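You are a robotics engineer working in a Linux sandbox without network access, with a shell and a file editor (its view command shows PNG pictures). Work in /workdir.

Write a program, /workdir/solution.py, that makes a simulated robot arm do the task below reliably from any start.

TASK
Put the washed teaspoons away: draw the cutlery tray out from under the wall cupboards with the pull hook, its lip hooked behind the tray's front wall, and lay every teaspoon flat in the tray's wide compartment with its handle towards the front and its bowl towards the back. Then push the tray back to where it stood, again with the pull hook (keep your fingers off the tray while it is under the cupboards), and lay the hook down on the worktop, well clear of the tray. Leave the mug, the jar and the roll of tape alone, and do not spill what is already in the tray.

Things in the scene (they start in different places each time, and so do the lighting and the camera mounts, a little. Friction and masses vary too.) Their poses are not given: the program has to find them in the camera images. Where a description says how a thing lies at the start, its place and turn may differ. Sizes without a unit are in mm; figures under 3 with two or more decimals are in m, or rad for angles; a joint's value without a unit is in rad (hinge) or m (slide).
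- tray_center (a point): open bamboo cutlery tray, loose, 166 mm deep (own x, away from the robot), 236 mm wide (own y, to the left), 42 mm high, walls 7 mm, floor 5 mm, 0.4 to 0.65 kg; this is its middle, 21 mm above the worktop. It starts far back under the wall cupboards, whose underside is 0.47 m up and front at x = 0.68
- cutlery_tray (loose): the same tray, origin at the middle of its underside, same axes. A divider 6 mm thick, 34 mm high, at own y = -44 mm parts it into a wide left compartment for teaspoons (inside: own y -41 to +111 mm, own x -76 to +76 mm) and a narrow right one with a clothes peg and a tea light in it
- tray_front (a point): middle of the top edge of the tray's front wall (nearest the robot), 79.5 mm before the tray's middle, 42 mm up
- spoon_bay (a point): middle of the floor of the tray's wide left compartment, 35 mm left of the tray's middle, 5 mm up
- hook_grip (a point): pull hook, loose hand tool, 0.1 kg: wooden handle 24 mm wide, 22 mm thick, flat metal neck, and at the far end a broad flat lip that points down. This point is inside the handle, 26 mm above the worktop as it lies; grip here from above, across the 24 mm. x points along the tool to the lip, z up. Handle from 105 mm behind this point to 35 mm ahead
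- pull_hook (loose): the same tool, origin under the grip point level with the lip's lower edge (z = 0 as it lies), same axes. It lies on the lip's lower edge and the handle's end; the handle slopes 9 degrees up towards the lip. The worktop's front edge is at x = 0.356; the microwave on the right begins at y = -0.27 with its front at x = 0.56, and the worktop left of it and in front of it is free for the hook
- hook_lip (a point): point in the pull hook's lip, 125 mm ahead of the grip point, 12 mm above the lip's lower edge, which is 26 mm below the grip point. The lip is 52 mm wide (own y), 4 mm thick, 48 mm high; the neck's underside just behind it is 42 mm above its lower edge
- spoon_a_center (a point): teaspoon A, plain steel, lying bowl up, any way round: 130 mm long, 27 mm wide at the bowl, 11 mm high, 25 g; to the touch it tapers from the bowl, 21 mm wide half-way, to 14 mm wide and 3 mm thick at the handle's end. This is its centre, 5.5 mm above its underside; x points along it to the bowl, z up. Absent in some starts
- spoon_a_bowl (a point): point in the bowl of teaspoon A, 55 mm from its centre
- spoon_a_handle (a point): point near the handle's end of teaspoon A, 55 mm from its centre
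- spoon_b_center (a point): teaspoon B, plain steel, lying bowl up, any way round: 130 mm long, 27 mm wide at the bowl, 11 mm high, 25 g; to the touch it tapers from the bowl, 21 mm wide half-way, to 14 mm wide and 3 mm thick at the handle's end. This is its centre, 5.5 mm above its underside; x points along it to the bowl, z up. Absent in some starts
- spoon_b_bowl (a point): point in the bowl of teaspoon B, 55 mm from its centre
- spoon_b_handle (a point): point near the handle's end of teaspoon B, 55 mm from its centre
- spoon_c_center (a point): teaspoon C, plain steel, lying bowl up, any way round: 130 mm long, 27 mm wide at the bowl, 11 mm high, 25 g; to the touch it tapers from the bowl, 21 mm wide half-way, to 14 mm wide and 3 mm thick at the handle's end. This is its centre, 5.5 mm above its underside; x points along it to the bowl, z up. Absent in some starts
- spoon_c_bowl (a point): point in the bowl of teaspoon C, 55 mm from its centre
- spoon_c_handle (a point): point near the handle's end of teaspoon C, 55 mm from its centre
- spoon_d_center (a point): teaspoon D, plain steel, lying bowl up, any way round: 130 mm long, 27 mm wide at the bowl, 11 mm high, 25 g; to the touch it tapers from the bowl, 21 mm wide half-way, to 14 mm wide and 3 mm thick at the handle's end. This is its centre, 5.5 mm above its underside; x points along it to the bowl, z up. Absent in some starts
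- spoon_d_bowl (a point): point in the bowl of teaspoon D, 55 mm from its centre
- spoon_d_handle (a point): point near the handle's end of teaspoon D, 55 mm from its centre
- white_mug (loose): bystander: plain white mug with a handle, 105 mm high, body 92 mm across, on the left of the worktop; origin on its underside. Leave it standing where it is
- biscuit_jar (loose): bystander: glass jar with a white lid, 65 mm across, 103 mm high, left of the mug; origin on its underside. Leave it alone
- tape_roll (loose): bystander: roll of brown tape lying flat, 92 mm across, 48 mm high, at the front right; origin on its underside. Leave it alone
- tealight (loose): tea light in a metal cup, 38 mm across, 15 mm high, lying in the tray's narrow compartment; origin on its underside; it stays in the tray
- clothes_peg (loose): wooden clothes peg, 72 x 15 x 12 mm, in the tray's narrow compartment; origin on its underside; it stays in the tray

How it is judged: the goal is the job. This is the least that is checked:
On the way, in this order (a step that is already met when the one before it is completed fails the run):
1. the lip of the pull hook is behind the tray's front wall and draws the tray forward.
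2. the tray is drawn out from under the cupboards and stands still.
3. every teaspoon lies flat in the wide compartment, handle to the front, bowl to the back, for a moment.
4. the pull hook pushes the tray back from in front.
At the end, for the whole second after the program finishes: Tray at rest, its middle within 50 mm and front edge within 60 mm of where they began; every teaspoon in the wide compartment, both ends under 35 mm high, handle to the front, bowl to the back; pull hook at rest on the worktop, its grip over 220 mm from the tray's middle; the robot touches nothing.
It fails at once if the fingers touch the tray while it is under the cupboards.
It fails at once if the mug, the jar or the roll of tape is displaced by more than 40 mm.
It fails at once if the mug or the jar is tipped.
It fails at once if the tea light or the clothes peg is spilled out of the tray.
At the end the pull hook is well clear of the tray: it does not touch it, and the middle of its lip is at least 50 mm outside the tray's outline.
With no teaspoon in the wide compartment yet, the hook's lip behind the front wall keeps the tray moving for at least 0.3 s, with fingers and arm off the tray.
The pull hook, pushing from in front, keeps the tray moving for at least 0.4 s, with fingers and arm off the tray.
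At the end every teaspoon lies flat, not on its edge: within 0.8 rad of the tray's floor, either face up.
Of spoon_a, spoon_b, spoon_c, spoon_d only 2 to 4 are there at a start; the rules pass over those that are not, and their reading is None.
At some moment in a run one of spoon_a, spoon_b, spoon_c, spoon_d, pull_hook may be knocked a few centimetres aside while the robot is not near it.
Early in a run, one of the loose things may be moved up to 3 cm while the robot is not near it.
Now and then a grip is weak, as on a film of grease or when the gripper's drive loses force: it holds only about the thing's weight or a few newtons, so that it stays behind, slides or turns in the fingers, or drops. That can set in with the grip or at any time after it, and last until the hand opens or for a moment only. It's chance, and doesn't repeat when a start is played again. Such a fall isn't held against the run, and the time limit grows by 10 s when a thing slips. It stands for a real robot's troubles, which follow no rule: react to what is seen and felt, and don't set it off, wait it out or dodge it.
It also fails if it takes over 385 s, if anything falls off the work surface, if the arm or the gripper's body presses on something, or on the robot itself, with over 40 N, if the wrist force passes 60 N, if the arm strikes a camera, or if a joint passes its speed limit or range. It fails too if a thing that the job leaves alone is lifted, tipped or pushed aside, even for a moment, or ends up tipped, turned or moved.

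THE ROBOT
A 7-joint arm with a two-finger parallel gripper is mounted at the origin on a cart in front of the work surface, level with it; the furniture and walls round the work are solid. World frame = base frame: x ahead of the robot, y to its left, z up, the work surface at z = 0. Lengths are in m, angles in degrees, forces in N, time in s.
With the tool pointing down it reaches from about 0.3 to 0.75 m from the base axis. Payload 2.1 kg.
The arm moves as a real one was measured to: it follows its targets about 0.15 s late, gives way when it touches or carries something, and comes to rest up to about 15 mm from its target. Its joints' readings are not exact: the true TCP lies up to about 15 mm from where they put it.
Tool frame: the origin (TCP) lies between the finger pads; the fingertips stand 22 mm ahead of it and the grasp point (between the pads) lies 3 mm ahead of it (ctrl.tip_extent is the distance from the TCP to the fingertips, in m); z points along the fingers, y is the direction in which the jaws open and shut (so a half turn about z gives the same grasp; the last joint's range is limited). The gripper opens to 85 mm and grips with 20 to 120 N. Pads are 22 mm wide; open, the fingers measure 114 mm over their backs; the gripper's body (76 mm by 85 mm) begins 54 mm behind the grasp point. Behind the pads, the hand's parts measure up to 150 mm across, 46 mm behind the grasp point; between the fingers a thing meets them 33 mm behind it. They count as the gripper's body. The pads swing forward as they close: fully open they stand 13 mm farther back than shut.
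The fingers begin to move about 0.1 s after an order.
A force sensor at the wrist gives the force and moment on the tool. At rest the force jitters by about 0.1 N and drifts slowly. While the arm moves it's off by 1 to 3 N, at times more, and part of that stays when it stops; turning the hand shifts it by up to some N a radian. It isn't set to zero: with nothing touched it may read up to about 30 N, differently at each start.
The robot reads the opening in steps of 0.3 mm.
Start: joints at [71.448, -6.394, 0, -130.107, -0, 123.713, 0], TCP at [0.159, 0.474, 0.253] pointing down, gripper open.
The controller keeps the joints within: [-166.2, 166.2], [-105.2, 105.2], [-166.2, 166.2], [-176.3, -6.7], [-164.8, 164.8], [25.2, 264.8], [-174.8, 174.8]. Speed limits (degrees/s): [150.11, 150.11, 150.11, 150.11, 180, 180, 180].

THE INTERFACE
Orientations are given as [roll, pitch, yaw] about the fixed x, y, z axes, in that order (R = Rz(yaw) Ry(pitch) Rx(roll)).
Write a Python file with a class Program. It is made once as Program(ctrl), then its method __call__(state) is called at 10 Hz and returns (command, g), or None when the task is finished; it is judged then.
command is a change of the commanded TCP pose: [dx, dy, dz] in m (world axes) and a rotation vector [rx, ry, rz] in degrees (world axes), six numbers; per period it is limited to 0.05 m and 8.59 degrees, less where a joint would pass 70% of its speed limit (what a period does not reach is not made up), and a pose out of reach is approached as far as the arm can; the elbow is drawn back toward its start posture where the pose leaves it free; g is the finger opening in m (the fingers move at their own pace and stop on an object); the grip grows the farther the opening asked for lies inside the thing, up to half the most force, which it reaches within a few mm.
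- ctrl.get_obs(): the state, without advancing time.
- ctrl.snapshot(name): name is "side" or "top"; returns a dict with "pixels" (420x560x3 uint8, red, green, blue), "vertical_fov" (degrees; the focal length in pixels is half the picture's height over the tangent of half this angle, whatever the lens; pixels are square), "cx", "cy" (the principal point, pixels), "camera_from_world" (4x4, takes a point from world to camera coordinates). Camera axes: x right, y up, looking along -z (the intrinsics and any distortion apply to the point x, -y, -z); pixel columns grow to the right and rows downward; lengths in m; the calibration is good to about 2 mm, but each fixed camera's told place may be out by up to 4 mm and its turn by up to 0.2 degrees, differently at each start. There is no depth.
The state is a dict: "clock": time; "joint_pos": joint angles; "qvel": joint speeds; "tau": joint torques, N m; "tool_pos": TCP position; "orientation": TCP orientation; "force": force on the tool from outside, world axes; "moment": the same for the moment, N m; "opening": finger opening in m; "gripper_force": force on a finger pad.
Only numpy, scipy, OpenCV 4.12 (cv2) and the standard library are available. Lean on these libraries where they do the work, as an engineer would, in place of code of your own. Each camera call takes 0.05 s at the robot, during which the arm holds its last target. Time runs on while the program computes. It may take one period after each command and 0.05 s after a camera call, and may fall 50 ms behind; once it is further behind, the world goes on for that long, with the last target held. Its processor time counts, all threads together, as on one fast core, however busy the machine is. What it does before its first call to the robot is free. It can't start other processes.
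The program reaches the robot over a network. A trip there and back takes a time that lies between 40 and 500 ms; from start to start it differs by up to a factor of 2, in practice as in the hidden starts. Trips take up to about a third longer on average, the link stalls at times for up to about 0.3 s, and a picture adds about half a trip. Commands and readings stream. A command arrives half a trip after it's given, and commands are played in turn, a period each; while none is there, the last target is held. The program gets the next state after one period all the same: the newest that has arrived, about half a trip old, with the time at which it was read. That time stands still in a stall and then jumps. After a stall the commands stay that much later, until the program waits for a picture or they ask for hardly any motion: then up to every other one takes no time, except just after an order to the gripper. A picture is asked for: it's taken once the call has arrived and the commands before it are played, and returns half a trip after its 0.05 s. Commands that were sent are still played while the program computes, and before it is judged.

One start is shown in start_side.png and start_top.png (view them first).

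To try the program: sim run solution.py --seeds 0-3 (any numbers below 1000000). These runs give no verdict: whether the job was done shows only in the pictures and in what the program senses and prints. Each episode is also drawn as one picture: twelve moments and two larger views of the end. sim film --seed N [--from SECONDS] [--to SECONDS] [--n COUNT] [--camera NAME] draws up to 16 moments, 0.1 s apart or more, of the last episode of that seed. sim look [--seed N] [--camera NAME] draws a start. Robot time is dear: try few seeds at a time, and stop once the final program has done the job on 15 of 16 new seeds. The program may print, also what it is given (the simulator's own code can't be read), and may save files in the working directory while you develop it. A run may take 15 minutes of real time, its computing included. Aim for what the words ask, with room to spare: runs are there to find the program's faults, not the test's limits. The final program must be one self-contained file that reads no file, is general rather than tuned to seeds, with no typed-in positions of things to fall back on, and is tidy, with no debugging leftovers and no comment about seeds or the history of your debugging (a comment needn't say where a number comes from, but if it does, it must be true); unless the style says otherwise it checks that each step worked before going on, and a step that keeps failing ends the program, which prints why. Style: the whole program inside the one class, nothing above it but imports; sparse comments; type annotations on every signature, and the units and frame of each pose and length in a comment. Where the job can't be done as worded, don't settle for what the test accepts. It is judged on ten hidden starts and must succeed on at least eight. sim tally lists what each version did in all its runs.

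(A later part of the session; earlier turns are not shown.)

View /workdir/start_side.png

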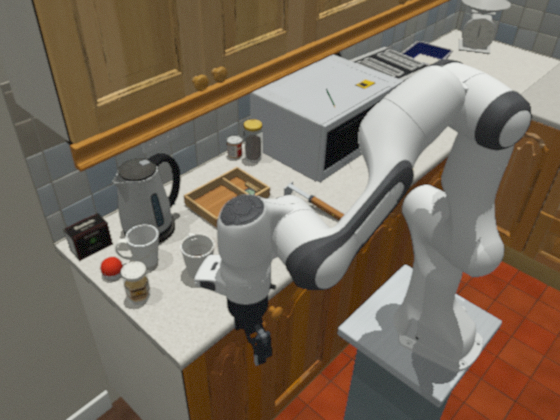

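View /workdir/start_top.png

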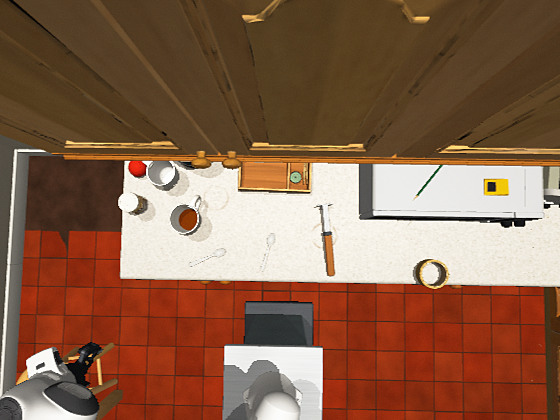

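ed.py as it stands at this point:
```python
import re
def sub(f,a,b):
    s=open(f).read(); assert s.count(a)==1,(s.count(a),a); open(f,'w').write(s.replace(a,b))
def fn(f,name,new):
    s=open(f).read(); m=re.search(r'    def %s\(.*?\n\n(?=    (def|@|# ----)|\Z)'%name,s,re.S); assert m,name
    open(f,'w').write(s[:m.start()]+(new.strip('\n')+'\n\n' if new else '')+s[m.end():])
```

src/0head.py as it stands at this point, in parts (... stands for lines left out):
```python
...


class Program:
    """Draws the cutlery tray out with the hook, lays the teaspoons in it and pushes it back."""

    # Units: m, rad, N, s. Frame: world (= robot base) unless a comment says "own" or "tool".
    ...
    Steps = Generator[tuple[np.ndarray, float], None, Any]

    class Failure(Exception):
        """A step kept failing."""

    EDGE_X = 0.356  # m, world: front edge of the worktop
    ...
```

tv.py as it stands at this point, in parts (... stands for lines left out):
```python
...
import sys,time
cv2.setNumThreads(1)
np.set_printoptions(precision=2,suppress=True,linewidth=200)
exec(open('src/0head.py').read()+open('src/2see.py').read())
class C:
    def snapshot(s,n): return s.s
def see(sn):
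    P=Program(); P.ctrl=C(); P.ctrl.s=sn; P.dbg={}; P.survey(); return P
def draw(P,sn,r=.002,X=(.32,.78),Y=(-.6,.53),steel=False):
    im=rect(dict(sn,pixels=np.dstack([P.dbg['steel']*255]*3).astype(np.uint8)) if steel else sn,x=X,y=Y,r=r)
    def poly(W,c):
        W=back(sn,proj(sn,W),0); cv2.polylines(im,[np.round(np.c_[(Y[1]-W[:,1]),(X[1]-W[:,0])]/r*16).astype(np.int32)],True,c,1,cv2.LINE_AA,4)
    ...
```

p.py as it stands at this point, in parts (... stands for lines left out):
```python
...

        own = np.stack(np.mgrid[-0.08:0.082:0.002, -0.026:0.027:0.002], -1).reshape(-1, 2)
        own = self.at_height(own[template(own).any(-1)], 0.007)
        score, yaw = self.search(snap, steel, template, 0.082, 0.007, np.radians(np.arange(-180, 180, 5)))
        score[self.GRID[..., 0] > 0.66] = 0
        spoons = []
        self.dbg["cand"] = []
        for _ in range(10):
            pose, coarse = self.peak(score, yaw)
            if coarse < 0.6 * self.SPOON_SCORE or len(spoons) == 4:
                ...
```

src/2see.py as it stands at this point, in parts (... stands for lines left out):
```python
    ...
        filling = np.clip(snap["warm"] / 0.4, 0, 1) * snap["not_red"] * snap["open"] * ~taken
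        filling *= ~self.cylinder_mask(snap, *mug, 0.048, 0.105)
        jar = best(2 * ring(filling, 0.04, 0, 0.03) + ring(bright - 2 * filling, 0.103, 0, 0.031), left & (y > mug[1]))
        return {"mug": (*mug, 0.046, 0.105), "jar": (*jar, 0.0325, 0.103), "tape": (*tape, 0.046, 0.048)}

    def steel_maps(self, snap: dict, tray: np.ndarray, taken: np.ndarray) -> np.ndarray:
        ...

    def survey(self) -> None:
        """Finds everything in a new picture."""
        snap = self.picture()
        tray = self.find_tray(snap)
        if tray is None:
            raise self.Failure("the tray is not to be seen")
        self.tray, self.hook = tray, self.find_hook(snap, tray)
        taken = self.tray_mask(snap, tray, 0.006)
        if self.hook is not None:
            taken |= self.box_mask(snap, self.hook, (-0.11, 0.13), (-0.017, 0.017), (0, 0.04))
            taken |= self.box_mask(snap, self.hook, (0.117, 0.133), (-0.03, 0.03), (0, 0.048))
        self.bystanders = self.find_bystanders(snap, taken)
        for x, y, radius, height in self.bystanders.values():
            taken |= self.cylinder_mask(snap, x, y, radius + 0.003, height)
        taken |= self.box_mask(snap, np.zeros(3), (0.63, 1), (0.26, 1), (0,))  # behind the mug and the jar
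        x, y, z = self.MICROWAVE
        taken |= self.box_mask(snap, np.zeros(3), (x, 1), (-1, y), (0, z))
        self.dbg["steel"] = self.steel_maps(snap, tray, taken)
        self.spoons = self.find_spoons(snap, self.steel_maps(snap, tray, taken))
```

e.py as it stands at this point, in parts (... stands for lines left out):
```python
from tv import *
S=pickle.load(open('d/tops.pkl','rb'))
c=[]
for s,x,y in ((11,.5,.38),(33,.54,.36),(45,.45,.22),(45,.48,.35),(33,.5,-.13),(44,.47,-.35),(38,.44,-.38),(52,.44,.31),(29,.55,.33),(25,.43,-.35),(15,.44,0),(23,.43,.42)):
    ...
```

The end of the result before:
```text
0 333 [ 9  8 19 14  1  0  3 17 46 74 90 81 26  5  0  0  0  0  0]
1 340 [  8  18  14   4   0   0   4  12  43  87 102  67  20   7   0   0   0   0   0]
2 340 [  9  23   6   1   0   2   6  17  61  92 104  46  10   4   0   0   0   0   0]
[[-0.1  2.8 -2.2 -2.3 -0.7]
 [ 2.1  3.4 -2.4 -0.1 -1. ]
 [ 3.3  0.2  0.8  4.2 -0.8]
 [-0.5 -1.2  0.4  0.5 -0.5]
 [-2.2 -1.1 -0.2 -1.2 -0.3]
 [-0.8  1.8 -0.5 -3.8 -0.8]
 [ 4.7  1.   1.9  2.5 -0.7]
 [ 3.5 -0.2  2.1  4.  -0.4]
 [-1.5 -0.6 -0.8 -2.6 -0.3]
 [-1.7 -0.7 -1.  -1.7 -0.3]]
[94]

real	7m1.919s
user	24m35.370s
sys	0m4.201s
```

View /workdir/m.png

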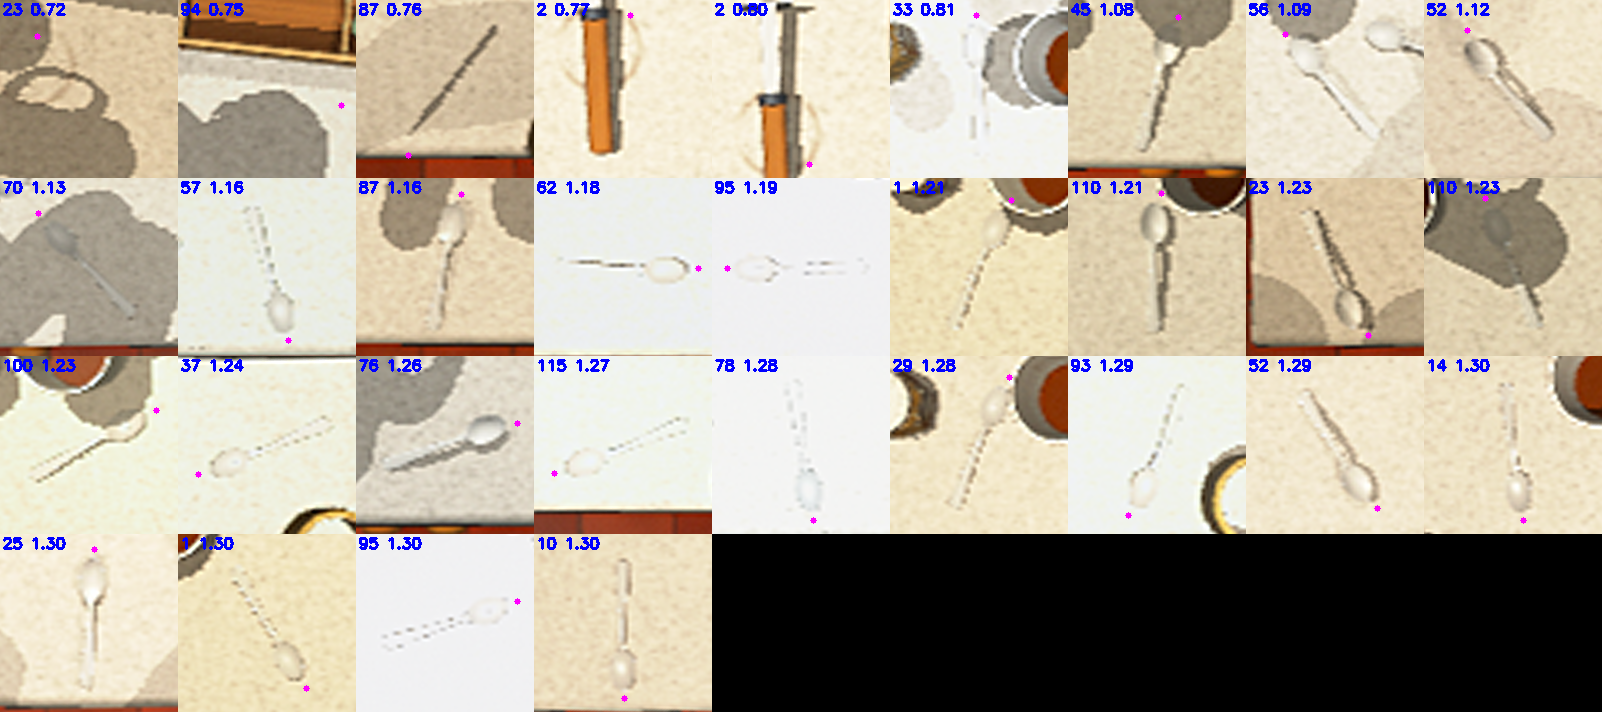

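```bash
cd /workdir; cat > src/0head.py <<'E'
from collections.abc import Callable, Generator
from itertools import product
from typing import Any

import cv2
import numpy as np
from numpy.typing import ArrayLike
from scipy import interpolate, ndimage, optimize
from scipy.spatial.transform import Rotation


class Program:
    """Draws the cutlery tray out with the hook, lays the teaspoons in it and pushes it back."""

    # Units: m, rad, N, s. Frame: world (= robot base) unless a comment says "own" or "tool".
    # pose: (x m, y m, yaw rad), world, of a thing lying flat; the hook's is that of its grip point.
    # hand: (x m, y m, z m, yaw rad, pitch rad), world, of the shut fingertips; pitch 0 points down.
    # grip: the same five numbers in the own frame of the thing held, as it lies.
    # snap: a picture from the top camera with its calibration.
    Steps = Generator[tuple[np.ndarray, float], None, Any]

    class Failure(Exception):
        """A step kept failing."""

    class Mishap(Exception):
        """One attempt at a step went wrong."""

    EDGE_X = 0.356  # m, world: front edge of the worktop
    EDGE_Y = 0.51  # m, world: left edge of the worktop
    CUPBOARD = (0.68, 0.47)  # m, world: x of the front, z of the underside
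    MICROWAVE = (0.56, -0.27, 0.24)  # m, world: x of the front, y of the left side, z of the top
    TRAY = (0.083, 0.118, 0.042)  # m, own: half depth, half width, height
    BAY = (0.076, -0.041, 0.111, 0.005)  # m, tray's own: half depth, right and left y, z of the floor
    LIP = 0.125  # m, hook's own x
    OUT_X = 0.575  # m, world: middle of the tray when drawn out
    TRAVEL_Z = 0.13  # m, world: fingertips above the mug and the jar
    LOOKOUT = (0.30, 0.12, 0.15)  # m, world: fingertips, with the arm out of the camera's way
    # Modified Denavit-Hartenberg rows: a m, d m, alpha degrees
    LINKS = ((0, 0.333, 0), (0, 0, -90), (0, 0.316, 90), (0.0825, 0, 90), (-0.0825, 0.384, -90),
             (0, 0, 90), (0.088, 0.107, 90))
    CELL = 0.003  # m: cell of the search grid
    GRID = np.stack(np.mgrid[0.27:0.84:CELL, -0.6:0.53:CELL], -1)  # m, world x, y
    # Rows: the bands of spoon_zones; columns: the cues of steel_maps
    SPOON_WEIGHTS = np.array([[-0.1, 2.8, -2.2, -2.3, -0.7], [2.1, 3.4, -2.4, -0.1, -1.0],
                              [3.3, 0.2, 0.8, 4.2, -0.8], [-0.5, -1.2, 0.4, 0.5, -0.5],
                              [-2.2, -1.1, -0.2, -1.2, -0.3], [-0.8, 1.8, -0.5, -3.8, -0.8],
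                              [4.7, 1.0, 1.9, 2.5, -0.7], [3.5, -0.2, 2.1, 4.0, -0.4],
                              [-1.5, -0.6, -0.8, -2.6, -0.3], [-1.7, -0.7, -1.0, -1.7, -0.3]])
    SPOON_SCORE = 0.88

E
cat > src/1init.py <<'E'
    def __init__(self, ctrl: Any) -> None:
        self.ctrl = ctrl
        self.dbg = {}
        self.steps = self.run()
        self.jaws = 0.085  # m: opening asked for
        self.width: float | None = None  # m: opening on the thing held
        self.grip = np.zeros(5)
        self.trim = np.zeros(6)  # m and rad, world: added to the target against sag and friction
        # Seven joint offsets (rad) and a shift (m, world) that match the readings to the camera
        self.offsets = np.zeros(10)
        self.covariance = np.diag([0.007] * 7 + [0.005, 0.005, 0.003]) ** 2
        self.bystanders: dict[str, tuple] = {}
        self.spoon_count = 0
        cv2.setNumThreads(1)

    def __call__(self, state: dict) -> tuple[np.ndarray, float] | None:
        self.sense(state)
        try:
            return next(self.steps, None)
        except self.Failure as failure:
            self.say(f"giving up: {failure}")
            return None

    def say(self, text: str) -> None:
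        print(f"{self.state['clock']:5.1f} s  {text}")

E
cat > src/3move.py <<'E'
    # ---- arm ----

    @staticmethod
    def attitude(hand: ArrayLike) -> Rotation:
        return Rotation.from_euler("xyz", [np.pi, hand[4], hand[3]])

    def sense(self, state: dict) -> None:
        self.state = state
        read = Rotation.from_euler("xyz", state["orientation"], degrees=True)
        tip = state["tool_pos"] + read.apply([0, 0, self.ctrl.tip_extent])
        frame, axes, origins = np.eye(4), [], []
        for (a, d, alpha), q in zip(self.LINKS, np.radians(state["joint_pos"])):
            ca, sa, c, s = np.cos(np.radians(alpha)), np.sin(np.radians(alpha)), np.cos(q), np.sin(q)
            frame = frame @ [[c, -s, 0, a], [s * ca, c * ca, -sa, -sa * d],
                             [s * sa, c * sa, ca, ca * d], [0, 0, 0, 1]]
            axes.append(frame[:3, 2])
            origins.append(frame[:3, 3])
        self.jacobian = np.hstack([np.cross(axes, tip - origins).T, np.eye(3)])
        self.tip, self.turn = tip + self.jacobian @ self.offsets, read  # m, world; world from tool

    def learn(self, rows: np.ndarray, miss: np.ndarray, noise: float) -> None:
        """Kalman update of the offsets: the fingertips were found `miss` (m, world) from their estimate."""
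        gain = self.covariance @ rows.T @ np.linalg.inv(rows @ self.covariance @ rows.T
                                                        + noise ** 2 * np.eye(len(rows)))
        self.offsets += gain @ miss
        self.covariance -= gain @ rows @ self.covariance
        self.hand[:3] += self.jacobian @ gain @ miss
        self.sense(self.state)

    def error(self) -> np.ndarray:
        # m and rad, world: from where the hand is to where it should be
        return np.r_[self.hand[:3] - self.tip, (self.attitude(self.hand) * self.turn.inv()).as_rotvec()]

    def tick(self, hand: ArrayLike) -> Steps:
        self.hand = np.array(hand, float)
        turn = Rotation.from_rotvec(self.trim[3:]) * self.attitude(hand)
        tip = self.hand[:3] + self.trim[:3] - self.jacobian @ self.offsets
        tcp = tip - turn.apply([0, 0, self.ctrl.tip_extent])
        shift, spin = tcp - self.sent_tcp, (turn * self.sent_turn.inv()).as_rotvec()
        shift *= 0.045 / max(np.linalg.norm(shift), 0.045)
        spin *= 0.145 / max(np.linalg.norm(spin), 0.145)
        self.sent_tcp, self.sent_turn = self.sent_tcp + shift, Rotation.from_rotvec(spin) * self.sent_turn
        yield np.r_[shift, np.degrees(spin)], self.jaws
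        if self.width is not None and self.state["opening"] < self.width - self.slack:
            self.width = None
            raise self.Mishap("it slipped from the fingers")

    def correct(self, axes: ArrayLike = 1) -> None:
        limit = np.repeat([0.03, 0.08], 3)  # m, rad
        self.trim = np.clip(self.trim + 0.12 * self.error() * axes, -limit, limit)

    def wait(self, periods: int) -> Steps:
        for _ in range(periods):
            yield from self.tick(self.hand)

    def move(self, *hands: ArrayLike, speed: float = 0.25, steer: ArrayLike = 0, limit: float = 22) -> Steps:
        """Passes through the hands at a speed in m/s, trimming the axes to steer, up to a force in N."""
        way = np.array([self.hand, *hands], float)
        legs = np.diff(way, axis=0)
        periods = 10 * np.max([np.linalg.norm(legs[:, :3], axis=1) / speed,
                               np.abs(legs[:, 3]) / 1.2 + np.abs(legs[:, 4]) / 0.7], axis=0)
        knots = np.r_[0, np.cumsum(periods + 1e-6)]
        path = interpolate.make_interp_spline(knots, way, k=1)(np.arange(-2, knots[-1] + 4).clip(0, knots[-1]))
        path = ndimage.convolve1d(path, np.array([1, 2, 3, 4, 3, 2, 1]) / 16, axis=0, mode="nearest")
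        for hand in path:
            if np.any(steer):
                self.correct(steer)
            elif np.linalg.norm(hand[:2] - self.hand[:2]) > 0.005:
                self.trim *= 0.85
            yield from self.tick(hand)
            if np.linalg.norm(self.state["force"] - self.free_force) > limit:
                self.hand[:3] = self.tip
                raise self.Mishap("the hand ran into something")

    def settle(self, tolerance: float = 0.002, periods: int = 20) -> Steps:
        """Trims the target until the hand is within the tolerance, m, or the periods are up."""
        yield from self.wait(4)
        for _ in range(periods):
            if np.linalg.norm(self.error() * [1, 1, 0.6, 0.06, 0.06, 0.06]) < tolerance:
                break
            self.correct()
            yield from self.tick(self.hand)
        self.free_force = self.state["force"]
        if np.linalg.norm(self.error()[:3]) > 0.012:
            raise self.Mishap("the arm did not reach its target")

    def lower(self, z: float, step: float = 0.0015) -> Steps:
        """Sinks by a step (m) a period until the fingertips are at z (m, world); True if they touch first."""
        forces = [self.state["force"][2]]
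        while self.tip[2] > z + 0.001 and len(forces) < 150:
            hand = self.hand.copy()
            hand[2] -= step if hand[2] > z + step else 0.0005
            self.correct([1, 1, 0, 1, 1, 1])
            yield from self.tick(hand)
            forces.append(self.state["force"][2])
            if min(forces[-2:]) - np.median(forces[-20:]) > 2.5 or forces[-1] - self.free_force[2] > 7:
                self.hand[2] = self.tip[2]
                return True
        self.hand[2] = max(self.hand[2], z - 0.002)
        return False

    @staticmethod
    def setback(opening: float) -> float:
        # m, tool z: how far the fingertips stand back at an opening in m
        return 0.057 - np.sqrt(0.057 ** 2 - max(opening / 2 - 0.006, 0) ** 2)

    def set_jaws(self, opening: float) -> Steps:
        # opening: m
        self.jaws = opening
        readings = []
        for _ in range(30):
            yield from self.tick(self.hand)
            readings.append((self.state["clock"], self.state["opening"]))
            elapsed, moved = np.ptp(readings[-3:], axis=0)
            if len(readings) >= 8 and elapsed > 0.12 and moved < 0.0005:
                break

    def find_fingertips(self, snap: dict) -> np.ndarray | None:
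        """How far (m, world x, y) the shut, tilted fingertips are seen from their estimate."""
        y, z = np.mgrid[-0.02:0.0201:0.001, -0.014:0.0121:0.001].reshape(2, -1)  # m, tool, from the tips
        face = self.tip + self.turn.apply(np.c_[np.full_like(y, -0.011), y, z])
        d = np.maximum(np.abs(y) - 0.008, z)
        weights = self.contrast(d < -0.0005, (d > 0.0005) & (d < 0.007))
        shifts = np.mgrid[-0.026:0.0261:0.001, -0.026:0.0261:0.001].reshape(2, -1).T
        seen = self.sample(snap, snap["bright"], face + self.at_height(shifts, 0.0)[:, None])
        score = -(seen @ weights) / (seen @ np.abs(weights) + 0.3)
        self.dbg["tips"] = (score.max(), shifts[score.argmax()], face[d < 0])
        return shifts[score.argmax()] if score.max() > 0.15 else None

    def calibrate(self) -> Steps:
        """Shows the fingertips to the camera left, ahead and right, and feels for the worktop."""
        self.jaws = 0.0
        sightings = 0
        for x, y, yaw in ((0.42, 0.27, np.pi / 2), (0.54, 0.05, np.pi / 2), (0.43, -0.3, -np.pi / 2)):
            above = (x, y, self.TRAVEL_Z, yaw, 0.55)
            yield from self.move(above, (x, y, 0.07, yaw, 0.55))
            yield from self.wait(5)
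            miss = self.find_fingertips(self.picture())
            self.sense(self.ctrl.get_obs())
            if miss is not None:
                self.learn(self.jacobian[:2] - np.outer(self.slant, self.jacobian[2]), miss, 0.0015)
                sightings += 1
            yield from self.move(above)
        if not sightings:
            raise self.Failure("the fingertips are not to be seen")

    def look(self, yaw: float = 0.0) -> Steps:
        """Backs out of the camera's way, turning the hand to the yaw (rad, world), and surveys."""
        lookout = (*self.LOOKOUT, yaw, 0)
        if np.abs(self.hand - lookout).max() > 0.01:
            yield from self.move(*self.way_up(self.hand), lookout, limit=np.inf)
        yield from self.wait(2)
        self.survey()
        yield from self.wait(1)
        self.free_force = self.state["force"]
        if np.abs(self.error() / np.repeat([0.015, 0.07], 3)).max() > 1:
            self.resync()

    def resync(self) -> None:
        """Takes the resting arm's pose for the controller's target."""
        self.sent_tcp, self.sent_turn = self.state["tool_pos"], self.turn  # m, world; world from tool
        self.trim = np.zeros(6)

E
cat > src/4plan.py <<'E'
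    # ---- planning ----

    def way_up(self, hand: ArrayLike) -> list[np.ndarray]:
        """Hands from above the given one to travelling height, keeping the wrist off the cupboards."""
        low, high = np.array(hand, float), np.array(hand, float)
        low[2], high[2] = max(hand[2], 0.07), self.TRAVEL_Z
        high[0] = min(hand[0], 0.56 - max(0.36 * np.sin(hand[4]) * np.cos(hand[3]), 0))
        return [low, high]

    def hand_at(self, pose: ArrayLike, grip: np.ndarray, lift: float = 0.0) -> np.ndarray:
        """The hand that holds a thing at a pose, lifted by so many m, with joint 7 nearest its middle."""
        tip = self.to_world(pose, grip[:3]) + [0, 0, lift]
        bearing = np.arctan2(tip[1], tip[0])
        return np.r_[tip, bearing + self.wrap(pose[2] + grip[3] - bearing), grip[4]]

    @staticmethod
    def twist(hand: np.ndarray) -> float:
        # rad: roughly the angle of joint 7
        return np.arctan2(hand[1], hand[0]) - hand[3]

    def hand_points(self, hand: np.ndarray, opening: float) -> np.ndarray:
        """Points (m, world) on the outside of fingers, knuckles, body and wrist at an opening in m."""
        half, knuckle = opening / 2, 0.064 + 0.13 * opening
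        rings = [(0.011, half + 0.009, 0), (0.011, half + 0.015, 0.025), (0.018, half + 0.028, 0.045),
                 (0.018, knuckle, 0.065), (0.018, knuckle, 0.095), (0.038, 0.03, 0.073), (0.033, 0.033, 0.173)]
        tool = [(i * x, j * y, -z) for x, y, z in rings for i in (-1, 0, 1) for j in (-1, 1)]
        tool += [(0.038, 0, -0.073), (-0.038, 0, -0.073),
                 (0.082, 0.04, -0.173), (0.064, 0.064, -0.173), (0.04, 0.082, -0.173)]
        return hand[:3] + self.attitude(hand).apply(tool)

    def fixed_gap(self, points: np.ndarray) -> float:
        """Least distance, m, from world points to what must not be touched."""
        x, y, top = self.MICROWAVE
        gaps = [np.maximum(self.box_distance(points[:, :2] - [x + 0.3, y - 0.3], (0.3, 0.3)), points[:, 2] - top)]
        gaps += [np.maximum(np.linalg.norm(points[:, :2] - [x, y], axis=1) - radius, points[:, 2] - top)
                 for x, y, radius, top in self.bystanders.values()]
        return np.min(gaps)

    def loose_gap(self, points: np.ndarray, trays: ArrayLike, hook: np.ndarray | None, spoons: list) -> float:
        """Least distance, m, from world points to the tray, hook and teaspoons at the given poses."""
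        boxes = [(tray, 0, self.TRAY) for tray in trays] + [(spoon, 0, (0.065, 0.012, 0.011)) for spoon in spoons]
        if hook is not None:
            boxes += [(hook, 0.01, (0.115, 0.012, 0.045)), (hook, self.LIP, (0.003, 0.026, 0.048))]
        return min((np.maximum(self.box_distance(self.to_own(pose, points) - [x, 0], size),
                               points[:, 2] - size[2]).min() for pose, x, size in boxes), default=1.0)

    def outline(self, pose: ArrayLike, xs: tuple, half_width: float) -> np.ndarray:
        """World points (m) on the worktop round a rectangle given in m in the frame of the pose."""
        corners = np.array([(xs[0], -half_width), (xs[1], -half_width), (xs[1], half_width), (xs[0], half_width)])
        own = np.linspace(corners, np.roll(corners, 1, axis=0), 14).reshape(-1, 2)
        return self.to_world(pose, self.at_height(own, 0.0))

    def others(self, spoon: np.ndarray) -> list[np.ndarray]:
        return [other for other in self.spoons if other is not spoon]

    def plan_spoon_grip(self, spoon: np.ndarray, tray: np.ndarray) -> tuple[float, np.ndarray, float]:
        """Merit (0 for an unhindered grip, else less), grip and opening in m for a teaspoon."""
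        plans = []
        for flip, along, pitch, opening in product((0, np.pi), (0.005, -0.005, 0.015, -0.015, -0.025, -0.035),
                                                   (0, 0.2, -0.2), (0.05, 0.038)):
            grip = np.array([along, 0, 0.011 * abs(np.sin(pitch)), flip, pitch])
            hand = self.hand_at(spoon, grip)
            if abs(self.twist(hand)) > self.TWIST + 0.14:
                continue
            points = self.hand_points(hand, opening)
            merit = (3 * min(self.fixed_gap(points) - 0.016, 0)
                     + min(self.loose_gap(points, [tray], self.hook, self.others(spoon)) - 0.007, 0)
                     - 0.2 * abs(along - 0.005) - 0.04 * abs(pitch) - 0.3 * (0.05 - opening) - 0.02 * bool(flip))
            plans.append((merit, grip, opening))
            if merit == 0:
                break
        return max(plans, key=lambda plan: plan[0])

    def plan_hook_grip(self) -> tuple[np.ndarray, float]:
        """Grip and opening in m."""
        def merit(plan: tuple[np.ndarray, float]) -> float:
            grip, opening = plan
            points = self.hand_points(self.hand_at(self.hook, grip), opening)
            return (3 * min(self.fixed_gap(points), 0.012) - 0.2 * abs(grip[0]) + 0.1 * opening - 0.04 * abs(grip[4])
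                    + min(self.loose_gap(points - [0, 0, grip[2]], [self.tray], None, self.spoons), 0.006))

        return max(((np.array([along, 0, 0.008, 0, pitch]), opening) for along, pitch, opening
                    in product((0, 0.012, -0.012, -0.025), (0, -0.15), (0.06, 0.044))), key=merit)

    @staticmethod
    def tray_path(start: np.ndarray, goal: ArrayLike) -> np.ndarray:
        """Poses from start towards goal on a curve gentle enough for the hook's lip to steer the tray."""
        run = goal[0] - start[0]
        yaw = start[2] + np.clip(goal[2] - start[2], -2 * abs(run), 2 * abs(run))
        drift = start[1] + run * np.tan((start[2] + yaw) / 2)
        y = drift + np.clip(goal[1] - drift, -0.5 * run ** 2, 0.5 * run ** 2)
        curve = interpolate.CubicHermiteSpline([0, 1], [start[1], y], run * np.tan([start[2], yaw]))
        share = np.linspace(0, 1, 9)
        return np.c_[start[0] + run * share, curve(share), np.arctan(curve(share, 1) / run)]

    def plan_pull(self) -> np.ndarray:
        def merit(path: np.ndarray) -> float:
            points = np.vstack([self.outline(pose, (-self.TRAY[0], self.TRAY[0]), self.TRAY[1]) for pose in path[2:]])
            return (5 * min(self.fixed_gap(points), 0.02) - 0.3 * abs(path[-1, 1] - 0.02)
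                    - 0.03 * abs(path[-1, 2]) - 0.03 * np.abs(np.diff(path[:, 2])).sum())

        x = min(self.OUT_X, self.tray[0] - 0.01)
        return max((self.tray_path(self.tray, (x - 0.08 * abs(yaw), y, yaw))
                    for y, yaw in product(np.arange(-0.03, 0.09, 0.01), np.arange(-0.1, 0.21, 0.05))), key=merit)

    def plan_spoon_rest(self, spoon: np.ndarray, grip: np.ndarray, trays: ArrayLike) -> np.ndarray:
        """A free pose on the worktop from which the teaspoon can be taken straight to the tray."""
        def merit(pose: np.ndarray) -> float:
            hand = self.hand_at(pose, grip)
            if max(abs(self.twist(hand)), abs(self.twist(self.hand_at(pose, np.zeros(5))))) > 2.4:
                return -np.inf
            body, points = self.outline(pose, (-0.065, 0.065), 0.012)[::3], self.hand_points(hand, 0.05)
            points = np.vstack([body, points[points[:, 2] < 0.03], points[points[:, 2] > 0.06]])
            return (2 * min(self.fixed_gap(points), 0.035) + 2 * min(body[:, 0].min() - self.EDGE_X, 0.04)
                    + min(self.loose_gap(points, trays, self.hook, self.others(spoon)), 0.03)
                    - 0.015 * np.linalg.norm(pose[:2] - spoon[:2]) - 0.001 * abs(self.wrap(pose[2] - spoon[2])))

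        return max(map(np.array, product((0.415, 0.45, 0.485), np.arange(-0.36, 0.43, 0.04),
                                         np.radians([-90, -45, 0, 45, 90]))), key=merit)

    def plan_hook_rest(self, tray: np.ndarray) -> np.ndarray:
        def merit(pose: np.ndarray) -> float:
            body = np.vstack([self.outline(pose, (-0.105, self.LIP), 0.012),
                              self.outline(pose, (self.LIP, self.LIP), 0.026)])
            points = np.vstack([body, self.hand_points(self.hand_at(pose, self.grip), 0.06)])
            return (2 * min(self.fixed_gap(points), 0.035) + min(self.loose_gap(points, [], None, self.spoons), 0.03)
                    + min(self.loose_gap(body, [tray], None, []), 0.025)
                    + 0.3 * min(self.loose_gap(body, [tray], None, []), 0.08)
                    - 0.01 * abs(pose[2]) - 0.2 * abs(pose[0] - 0.49) - 0.01 * abs(pose[1] + 0.18))

        return max(map(np.array, product((0.475, 0.49), np.arange(-0.23, -0.1, 0.01), (-0.15, 0, 0.15))), key=merit)

    def is_stowed(self, spoon: np.ndarray) -> bool:
        depth, right, left, _ = self.BAY
        x, y = self.to_own(self.tray, self.to_world(spoon, [(-0.065, 0), (0.065, 0)])).T
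        return bool(np.abs(x).max() < depth and right < y.min() and y.max() < left
                    and abs(self.wrap(spoon[2] - self.tray[2])) < 0.35)

    def plan_slot(self, spoon: np.ndarray) -> np.ndarray:
        """The pose in the wide compartment with the most room beside the teaspoons already there."""
        _, right, left, _ = self.BAY
        spread = min(0.02 * self.spoon_count - 0.015, 0.043)
        slots = (right + left) / 2 + np.linspace(-spread, spread, max(self.spoon_count, 2))  # m, tray's own y
        filled = [self.to_own(self.tray, other)[1] for other in self.others(spoon) if self.is_stowed(other)]
        slot = max(slots, key=lambda y: min([abs(y - other) for other in filled] + [0.024]))
        return np.r_[self.to_world(self.tray, (0, slot)), self.tray[2]]

E
cat > src/5task.py <<'E'
    # ---- the job ----

    def approach(self, hand: np.ndarray, z: float, tolerance: float = 0.002) -> Steps:
        """Travels to the hand's place, but at height z (m, world), and settles within the tolerance, m."""
        above = np.r_[hand[:2], z, hand[3:]]
        yield from self.move(*self.way_up(self.hand), *self.way_up(above)[::-1])
        yield from self.move(above, speed=0.08, steer=[1, 1, 0, 1, 1, 1]) if False else self.settle(0.004, 8)
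        yield from self.move(above, speed=0.08, steer=[1, 1, 0, 1, 1, 1])
        yield from self.settle(tolerance)

    def pick(self, pose: np.ndarray, grip: np.ndarray, opening: float, slack: float) -> Steps:
        """Feels for the ground beside a thing, grips it and lifts it; opening and slack of the jaws in m."""
        hand = self.hand_at(pose, grip)
        hand[3] += self.twist(hand) - np.clip(self.twist(hand), -self.TWIST, self.TWIST)
        in_tray = self.box_distance(self.to_own(self.tray, hand), self.TRAY) < 0
        ground = self.BAY[3] * in_tray
        touch_z = ground + 0.011 * abs(np.sin(hand[4])) - self.setback(opening)
        self.jaws = opening
        doubt = np.sqrt(self.jacobian[2] @ self.covariance @ self.jacobian[2])
        yield from self.approach(hand, touch_z + 0.016 + 2 * doubt + 0.03 * in_tray, 0.003)
        if not (yield from self.lower(touch_z - 0.02)):
            raise self.Mishap("no ground under the fingers")
        yield from self.wait(2)
        if abs(touch_z - self.tip[2]) < 0.003 + 3 * doubt:
            self.learn(self.jacobian[2:], np.array([touch_z - self.tip[2]]), 0.001)
        hand[2] = self.tip[2] - touch_z + ground + grip[2] + 0.001
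        yield from self.move(hand, speed=0.05, limit=40)
        yield from self.set_jaws(0.0)
        if not 0.011 < self.state["opening"] < 0.031:
            raise self.Mishap("the fingers missed it")
        self.width, self.slack = self.state["opening"], slack
        self.grip = np.r_[self.to_own(pose, self.tip)[0], 0, self.tip[2] - ground, grip[3:]]
        yield from self.move(self.hand + [0, 0, 0.04, 0, 0], speed=0.08, limit=40)

    def release(self, room: float) -> Steps:
        """Opens the jaws by so many m and lifts them clear."""
        self.width = None
        yield from self.set_jaws(min(self.state["opening"] + room, 0.085))
        yield from self.move(self.way_up(self.hand)[0], speed=0.1, limit=np.inf)

    def lay(self, pose: np.ndarray, hover: float, z: float, room: float) -> Steps:
        """Brings the thing held to a pose at height `hover`, sinks it to z (m, world) and lets go."""
        hand = self.hand_at(pose, self.grip)
        yield from self.approach(hand, hand[2] + hover)
        yield from self.lower(hand[2] + z, 0.002)
        yield from self.release(room)

    def attempt(self, steps: Steps) -> Steps:
        """Runs the steps; after a mishap it puts down what it holds and returns False."""
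        try:
            yield from steps
            return True
        except self.Mishap as mishap:
            self.say(f"mishap: {mishap}")
        self.width = None
        yield from self.wait(5)
        if self.jaws == 0 and self.state["opening"] > 0.003:
            yield from self.lower(self.grip[2], 0.002)
        yield from self.release(0.016)
        return False

    def take_hook(self) -> Steps:
        if self.hook is None:
            raise self.Mishap("the hook is not to be seen")
        yield from self.pick(self.hook, *self.plan_hook_grip(), 0.004)

    def hook_hand(self, tray: np.ndarray, x: float, z: float) -> np.ndarray:
        """The hand that holds the lip at the tray's own x with its lower edge at world z, both in m."""
        dip = 0.04  # rad: nose down, so that the handle's end passes over the teaspoons
        pose = np.r_[self.to_world(tray, (x - self.LIP, 0)), tray[2]]
        return self.hand_at(pose, self.grip, z + dip * (self.LIP - self.grip[0])) + [0, 0, 0, 0, dip]

    def check_tray_followed(self, goal: np.ndarray) -> Steps:
        yield from self.wait(3)
        tray = self.find_tray(self.picture())
        if tray is None or np.linalg.norm(tray[:2] - goal[:2]) > 0.025:
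            raise self.Mishap("the tray did not follow the hook")
        self.tray = tray

    def pull(self, path: np.ndarray) -> Steps:
        yield from self.take_hook()
        wall, low, high = 0.002 - self.BAY[0], 0.016, 0.06  # m: tray's own x, world z, world z
        hand = self.hook_hand(path[0], wall + 0.022, high)
        yield from self.approach(hand, hand[2], 0.003)
        if (yield from self.lower(hand[2] - high + low, 0.0025)) and self.tip[2] > hand[2] - high + low + 0.01:
            yield from self.move(hand, speed=0.08)
            self.say("the lip did not get behind the wall")
        else:
            yield from self.move(*(self.hook_hand(pose, wall, low) for pose in path),
                                 speed=0.05, steer=[0, 0.5, 1, 1, 1, 0.3])
            yield from self.check_tray_followed(path[-1])
            yield from self.move(self.hook_hand(path[-1], wall + 0.018, low),
                                 self.hook_hand(path[-1], wall + 0.018, high), speed=0.06)
        yield from self.lay(self.plan_hook_rest(self.tray), 0.02, -0.002, 0.03)

    def push(self, path: np.ndarray) -> Steps:
        yield from self.take_hook()
        wall, low = -0.002 - self.TRAY[0], 0.01  # m: tray's own x, world z
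        hand = self.hook_hand(path[0], wall - 0.018, low)
        yield from self.approach(hand, hand[2] + 0.045, 0.003)
        if (yield from self.lower(hand[2], 0.0025)) and self.tip[2] > hand[2] + 0.012:
            self.say("the lip did not get down in front of the wall")
        else:
            yield from self.move(*(self.hook_hand(pose, wall, low) for pose in path),
                                 speed=0.05, steer=[0, 0.5, 1, 1, 1, 0.3])
            yield from self.wait(3)
            yield from self.move(self.hook_hand(path[-1], wall - 0.04, low + 0.005), speed=0.08)
            self.tray = path[-1]
        yield from self.lay(self.plan_hook_rest(self.tray), 0.02, -0.002, 0.03)

    def shift_spoon(self, spoon: np.ndarray, trays: ArrayLike) -> Steps:
        _, grip, opening = self.plan_spoon_grip(spoon, self.tray)
        rest = self.plan_spoon_rest(spoon, grip, trays)
        yield from self.pick(spoon, grip, opening, 0.009)
        yield from self.lay(rest, 0.02, 0.001, 0.02)

    def stow_spoon(self, spoon: np.ndarray, grip: np.ndarray, opening: float) -> Steps:
        # opening: m
        yield from self.pick(spoon, grip, opening, 0.009)
        yield from self.lay(self.plan_slot(spoon), 0.052, self.BAY[3] + 0.007, 0.009)

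    def is_out(self) -> bool:
        corners = self.outline(self.tray, (-self.TRAY[0], self.TRAY[0]), self.TRAY[1])
        return corners[:, 0].max() < self.CUPBOARD[0] - 0.002

    def draw_tray_out(self) -> Steps:
        for _ in range(9):
            path = self.plan_pull()
            in_way = [spoon for spoon in self.spoons if self.loose_gap(
                np.vstack([self.outline(spoon, (-0.065, 0.065), 0.012), self.outline(spoon, (-0.01, 0.01), 0.036)]),
                path, None, []) < 0.012]
            if in_way:
                self.say("moving a teaspoon out of the tray's way")
                yield from self.attempt(self.shift_spoon(in_way[0], path[::4]))
            else:
                self.say("drawing the tray out")
                yield from self.attempt(self.pull(path))
            yield from self.look()
            if self.is_out():
                return
        raise self.Failure("the tray did not come out from under the cupboards")

    def fill_tray(self) -> Steps:
        for _ in range(12):
            loose = [spoon for spoon in self.spoons if not self.is_stowed(spoon)]
            if not loose:
                return
            spoon, (_, grip, opening) = max(((spoon, self.plan_spoon_grip(spoon, self.tray)) for spoon in loose),
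                                            key=lambda plan: plan[1][0])
            if grip[3]:
                self.say("turning a teaspoon that the wrist cannot take the right way round")
                yield from self.attempt(self.shift_spoon(spoon, [self.tray]))
            else:
                self.say(f"laying a teaspoon in the tray, {len(loose)} to go")
                yield from self.attempt(self.stow_spoon(spoon, grip, opening))
            yield from self.look()
        raise self.Failure("not every teaspoon would lie in the tray")

    def push_tray_back(self, home: np.ndarray) -> Steps:
        for _ in range(4):
            self.say("pushing the tray back")
            yield from self.attempt(self.push(self.tray_path(self.tray, home)))
            yield from self.look()
            if home[0] - self.tray[0] < 0.02:
                return
        raise self.Failure("the tray did not go back to its place")

    def run(self) -> Steps:
        self.resync()
        self.hand = np.r_[self.tip, np.radians(self.state["orientation"][2]), 0]
        self.free_force = self.state["force"]  # N, world: the reading with nothing touched
        self.survey()
        home = self.tray
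        yield from self.calibrate()
        yield from self.look()
        yield from self.draw_tray_out()
        yield from self.fill_tray()
        yield from self.push_tray_back(home)
        self.say("done")
E
cat > p.py <<'E'
from ed import *
f='src/2see.py'
sub('src/5task.py',"yield from self.move(above, speed=0.08, steer=[1, 1, 0, 1, 1, 1]) if False else self.settle(0.004, 8)","yield from self.settle(0.005, 6)")
sub('src/0head.py',"    # Modified","    TWIST = 2.9  # rad: the most that joint 7 is turned\n    # Modified")
sub(f,'''        score, yaw = self.search(snap, steel, template, 0.082, 0.007, np.radians(np.arange(-180, 180, 5)))
''','''        mix = np.linalg.svd(self.SPOON_WEIGHTS)[2][:2].T  # two blends of the cues do for the coarse search
        score, yaw = self.search(snap, steel @ mix, lambda patch: template(patch) @ mix, 0.081, 0.007,
                                 np.radians(np.arange(-180, 180, 5)))
''')
sub(f,'''        self.spoons = self.find_spoons(snap, self.steel_maps(snap, tray, taken))
''','''        self.spoons = self.find_spoons(snap, self.steel_maps(snap, tray, taken))
        self.spoon_count = max(self.spoon_count, len(self.spoons))
''')
sub(f,'''        self.dbg["steel"] = self.steel_maps(snap, tray, taken)\n''','')
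sub(f,'''        self.dbg["cand"] = []\n''','''        self.dbg["cand"] = []; self.dbg["steel"] = steel.copy()\n''')
sub(f,'''        return {"mug": (*mug, 0.046, 0.105), "jar": (*jar, 0.0325, 0.103), "tape": (*tape, 0.046, 0.048)}''',
'''        return {"mug": (*mug, 0.046, 0.105), "jar": (*jar, 0.0325, 0.103), "tape": (*tape, 0.046, 0.048),
                "mug handle": (*mug + [0.034, -0.032], 0.046, 0.095)}''')
sub(f,'''        for x, y, radius, height in self.bystanders.values():
''','''        for x, y, radius, height in map(self.bystanders.get, ("mug", "jar", "tape")):
''')
sub('src/3move.py','''            miss = self.find_fingertips(self.picture())
            self.sense(self.ctrl.get_obs())
            if miss is not None:
                self.learn(self.jacobian[:2] - np.outer(self.slant, self.jacobian[2]), miss, 0.0015)''','''            snap = self.picture()
            self.sense(self.ctrl.get_obs())
            miss = self.find_fingertips(snap)
            if miss is not None:
                ray = self.tip - np.linalg.inv(snap["camera_from_world"])[:3, 3]
                self.learn(self.jacobian[:2] - np.outer(ray[:2] / ray[2], self.jacobian[2]), miss, 0.0015)''')
sub('tv.py',"exec(open('src/0head.py').read()+open('src/2see.py').read())","import glob; exec(''.join(open(f).read() for f in sorted(glob.glob('src/[0-9]*.py'))))")
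sub('tv.py',"P=Program(); P.ctrl=C();","P=Program(C());")
sub('tv.py',"[P.dbg['steel']*255]*3","[P.dbg['steel'][...,k]*255 for k in (0,1,3)]")
E
python3 p.py
cat > src/dev.py <<'E'

import pickle, os
Base = Program
np.set_printoptions(precision=1, suppress=True, linewidth=200)
def fm(p): return None if p is None else np.r_[p[:2]*1000, np.degrees(p[2])].round().astype(int).tolist()
class Program(Base):
    def __init__(s, ctrl):
        super().__init__(ctrl); s.log=[]; s.pics=[]; s.txt=[]; s.name=None
    def note(s,*a): s.txt.append(f"{s.state['clock']:6.1f} "+' '.join(map(str,a)))
    def say(s,t): super().say(t); s.note('##',t)
    def flush(s):
        with open(s.name+'.pkl','ab') as f: pickle.dump((s.log,s.pics),f)
        with open(s.name+'.txt','a') as f: f.write(''.join(t+'\n' for t in s.txt))
        s.log=[];s.pics=[];s.txt=[]
    def __call__(s, st):
        if s.name is None:
            s.name=f"r/{abs(st['force'][0]*st['force'][1]):.4f}"; print('LOG',s.name)
        r=super().__call__(st)
        s.log.append(np.r_[st['clock'],s.hand,s.tip,s.error(),s.trim,st['force']-s.free_force,st['moment'],st['opening'],st['gripper_force'],s.jaws,st['joint_pos']])
        if r is None or len(s.log)>=10: s.flush()
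        return r
    def picture(s):
        p=super().picture(); s.pics.append((s.state['clock'],{k:p[k] for k in ('pixels','vertical_fov','cx','cy','camera_from_world')},{})); return p
    def find_fingertips(s,snap):
        m=super().find_fingertips(snap); s.pics[-1][2]['tips']=s.dbg['tips']; s.note('tips',round(s.dbg['tips'][0],2),s.dbg['tips'][1]*1000,'corr',s.jacobian@s.offsets*1000); return m
    def learn(s,rows,miss,noise):
        if len(miss)==1: s.note('touch miss',miss*1000,'corr',s.jacobian@s.offsets*1000)
        super().learn(rows,miss,noise)
    def survey(s,*a):
        super().survey(*a); s.pics[-1][2]['survey']=1
        s.note('tray',fm(s.tray),'hook',fm(s.hook),'spoons',[fm(p) for p in s.spoons if not s.is_stowed(p)],'IN',[fm(np.r_[s.to_own(s.tray,p),p[2]-s.tray[2]]) for p in s.spoons if s.is_stowed(p)],[round(float(t),2) for p,t in s.dbg['cand']][:5])
    def set_jaws(s,o):
        e=s.error(); yield from super().set_jaws(o)
        s.note('jaws',round(s.state['opening']*1000,1),'F',round(s.state['gripper_force']),'tip',s.tip*1000,'err',e[:3]*1000,np.degrees(e[3:]),'f',s.state['force']-s.free_force)
    def plan_slot(s,sp):
        p=super().plan_slot(sp); s.note('slot',s.to_own(s.tray,p)*1000,'grip',s.grip*1000); return p
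E
cat > go.sh <<'E'
#!/bin/bash
cd /workdir; mkdir -p r; cat src/[0-9]*.py src/dev.py > dev.py
sim run dev.py --seeds $1 > out.txt
python3 - <<'P'
import re,os
for b in re.split(r'(?m)^(?=seed \d+:)',open('out.txt').read()):
    m=re.match(r'seed (\d+):',b); n=re.search(r'LOG (\S+)',b)
    if m and n:
        for e in('.pkl','.txt'):
            if os.path.exists(n[1]+e): os.rename(n[1]+e,f'r/s{m[1]}{e}')
P
grep -v -e LOG -e printed: out.txt | sed 's/peaks (.*): {/{/'
E
chmod +x go.sh
cat > tp.py <<'E'
from tv import *
from multiprocessing import Pool
S=pickle.load(open('d/tops.pkl','rb')); S.pop(90)
def one(s):
    t=time.process_time();P=see(S[s]);t1=time.process_time(); path=P.plan_pull(); o=[]
    pts=np.vstack([P.outline(p,(-.083,.083),.118) for p in path[2:]])
    if P.fixed_gap(pts)<.015: o.append(f'traygap {P.fixed_gap(pts):.3f} {path[0]} {path[-1]}')
    if len(P.spoons)<2 or P.hook is None: o.append(f'FEW {P.dbg["cand"]} {P.dbg["hook"]}')
    for sp in P.spoons:
        m,g,op=P.plan_spoon_grip(sp,P.tray); gap=P.fixed_gap(P.hand_points(P.hand_at(sp,g),op))
        if m<-.007: o.append(f'[{g[0]*1000:.0f} f{g[3]:.0f} p{g[4]} o{op} gap {gap*1000:.0f}]')
    t2=time.process_time(); P.plan_spoon_rest(sp,g,path[::4])
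    if s<2:o.append(f'{t1-t:.2f} {t2-t1:.2f} {time.process_time()-t2:.2f}')
    return s,len(P.spoons),o
R=Pool(4).map(one,S); print(sum(r[1] for r in R))
for s,n,o in R:
    if o: print(s,*o)
E
OMP_NUM_THREADS=1 python3 tp.py
```

```bash
cd /workdir; time ./go.sh 0; cat r/s0.txt
```

```text
342
0 1.31 0.04 0.10
1 [5 f3 p0.0 o0.05 gap 54] 1.05 0.05 0.12
2 [15 f0 p0.2 o0.05 gap 20]
3 [-25 f0 p-0.2 o0.05 gap 16]
8 [-35 f0 p-0.2 o0.05 gap 18]
10 [-5 f0 p-0.2 o0.05 gap 17]
11 [15 f0 p0.2 o0.05 gap 11]
12 [-25 f0 p0.0 o0.05 gap 2]
14 traygap -0.011 [0.79 0.01 0.09] [ 0.57 -0.03  0.05] [15 f0 p0.2 o0.05 gap 22]
15 [15 f3 p0.0 o0.05 gap 176]
16 [15 f0 p0.0 o0.038 gap 16] [15 f0 p0.2 o0.038 gap 13] [-35 f0 p-0.2 o0.05 gap -3]
17 [5 f3 p0.0 o0.05 gap 113]
19 [15 f0 p0.2 o0.038 gap 0]
24 [5 f3 p0.0 o0.05 gap 24] [15 f0 p0.2 o0.05 gap -1]
26 [5 f3 p0.0 o0.05 gap 68]
27 [-35 f0 p0.0 o0.05 gap 20]
29 [-35 f0 p-0.2 o0.05 gap 6]
32 [15 f0 p0.2 o0.05 gap 23]
36 [-15 f0 p0.0 o0.038 gap -5]
41 [-35 f0 p0.0 o0.05 gap 22]
42 [5 f0 p0.0 o0.038 gap -16]
43 traygap 0.012 [ 0.77 -0.01  0.08] [ 0.57 -0.03 -0.05] [-35 f0 p-0.2 o0.05 gap 8]
44 [5 f3 p0.0 o0.05 gap 93]
49 [15 f0 p0.0 o0.038 gap 15]
50 [15 f0 p0.2 o0.05 gap 4]
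52 [15 f0 p0.2 o0.038 gap 7]
53 [15 f0 p0.2 o0.05 gap 12]
59 [15 f0 p0.2 o0.05 gap 5]
60 [15 f0 p0.2 o0.038 gap 4]
61 [15 f0 p0.2 o0.05 gap 3] [-25 f0 p-0.2 o0.05 gap 16]
65 [-35 f0 p-0.2 o0.05 gap 15]
67 [15 f0 p0.2 o0.038 gap 11]
69 [5 f0 p0.2 o0.05 gap 16]
70 [-35 f0 p-0.2 o0.05 gap 22]
71 [15 f3 p0.0 o0.05 gap 15]
75 [-25 f0 p-0.2 o0.05 gap 16]
76 [-35 f0 p0.0 o0.038 gap -5] [5 f3 p0.0 o0.05 gap 178]
77 [-25 f0 p0.0 o0.05 gap -4]
78 [5 f3 p0.0 o0.05 gap 190]
79 [15 f0 p0.2 o0.038 gap -0]
83 [15 f0 p0.2 o0.05 gap -6]
84 [5 f0 p0.2 o0.05 gap 17]
88 [-35 f0 p0.0 o0.038 gap 12]
89 [15 f0 p0.2 o0.05 gap -5]
93 [-35 f0 p0.0 o0.05 gap 14] [-35 f0 p0.0 o0.038 gap 17]
94 [5 f3 p0.0 o0.038 gap 5]
96 [5 f3 p0.0 o0.05 gap 35]
98 traygap -0.036 [ 0.79  0.01 -0.05] [ 0.57  0.01 -0.  ] [-35 f0 p-0.2 o0.05 gap 25] [15 f0 p0.2 o0.05 gap -6]
100 [-35 f0 p0.0 o0.05 gap 14]
104 [15 f0 p0.0 o0.038 gap 13]
105 [5 f0 p0.2 o0.05 gap 16]
109 [-15 f0 p-0.2 o0.05 gap 17]
112 [-35 f0 p-0.2 o0.05 gap 17]
113 [15 f0 p0.2 o0.05 gap 13]
114 [-35 f3 p0.2 o0.038 gap -4]
```

```text
seed 0: stopped at 11.34 s: the arm or the gripper's body pressed on something with over 40 N (arm wrist2 on pelmet_c0) (11.34 s, 1.52 s of it while the program computed)
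  {'wrist_N': 4.01, 'joint_speed': 0.23}
seed 0 drawn, picture: /workdir/pics/film_8_0.png
1 run
   0.0 tray [739, 18, -7] hook [482, -152, -6] spoons [[506, 317, 0], [468, -369, 113]] IN [] [1.55, 1.45, 0.08, 0.09, 0.08]
   4.6 tips 0.18 [-13.  26.] corr [0. 0. 0.]
   8.6 tips 0.28 [-25.   7.] corr [-4.6 26.5  2.9]

real	0m28.221s
user	0m0.069s
sys	0m0.031s
```

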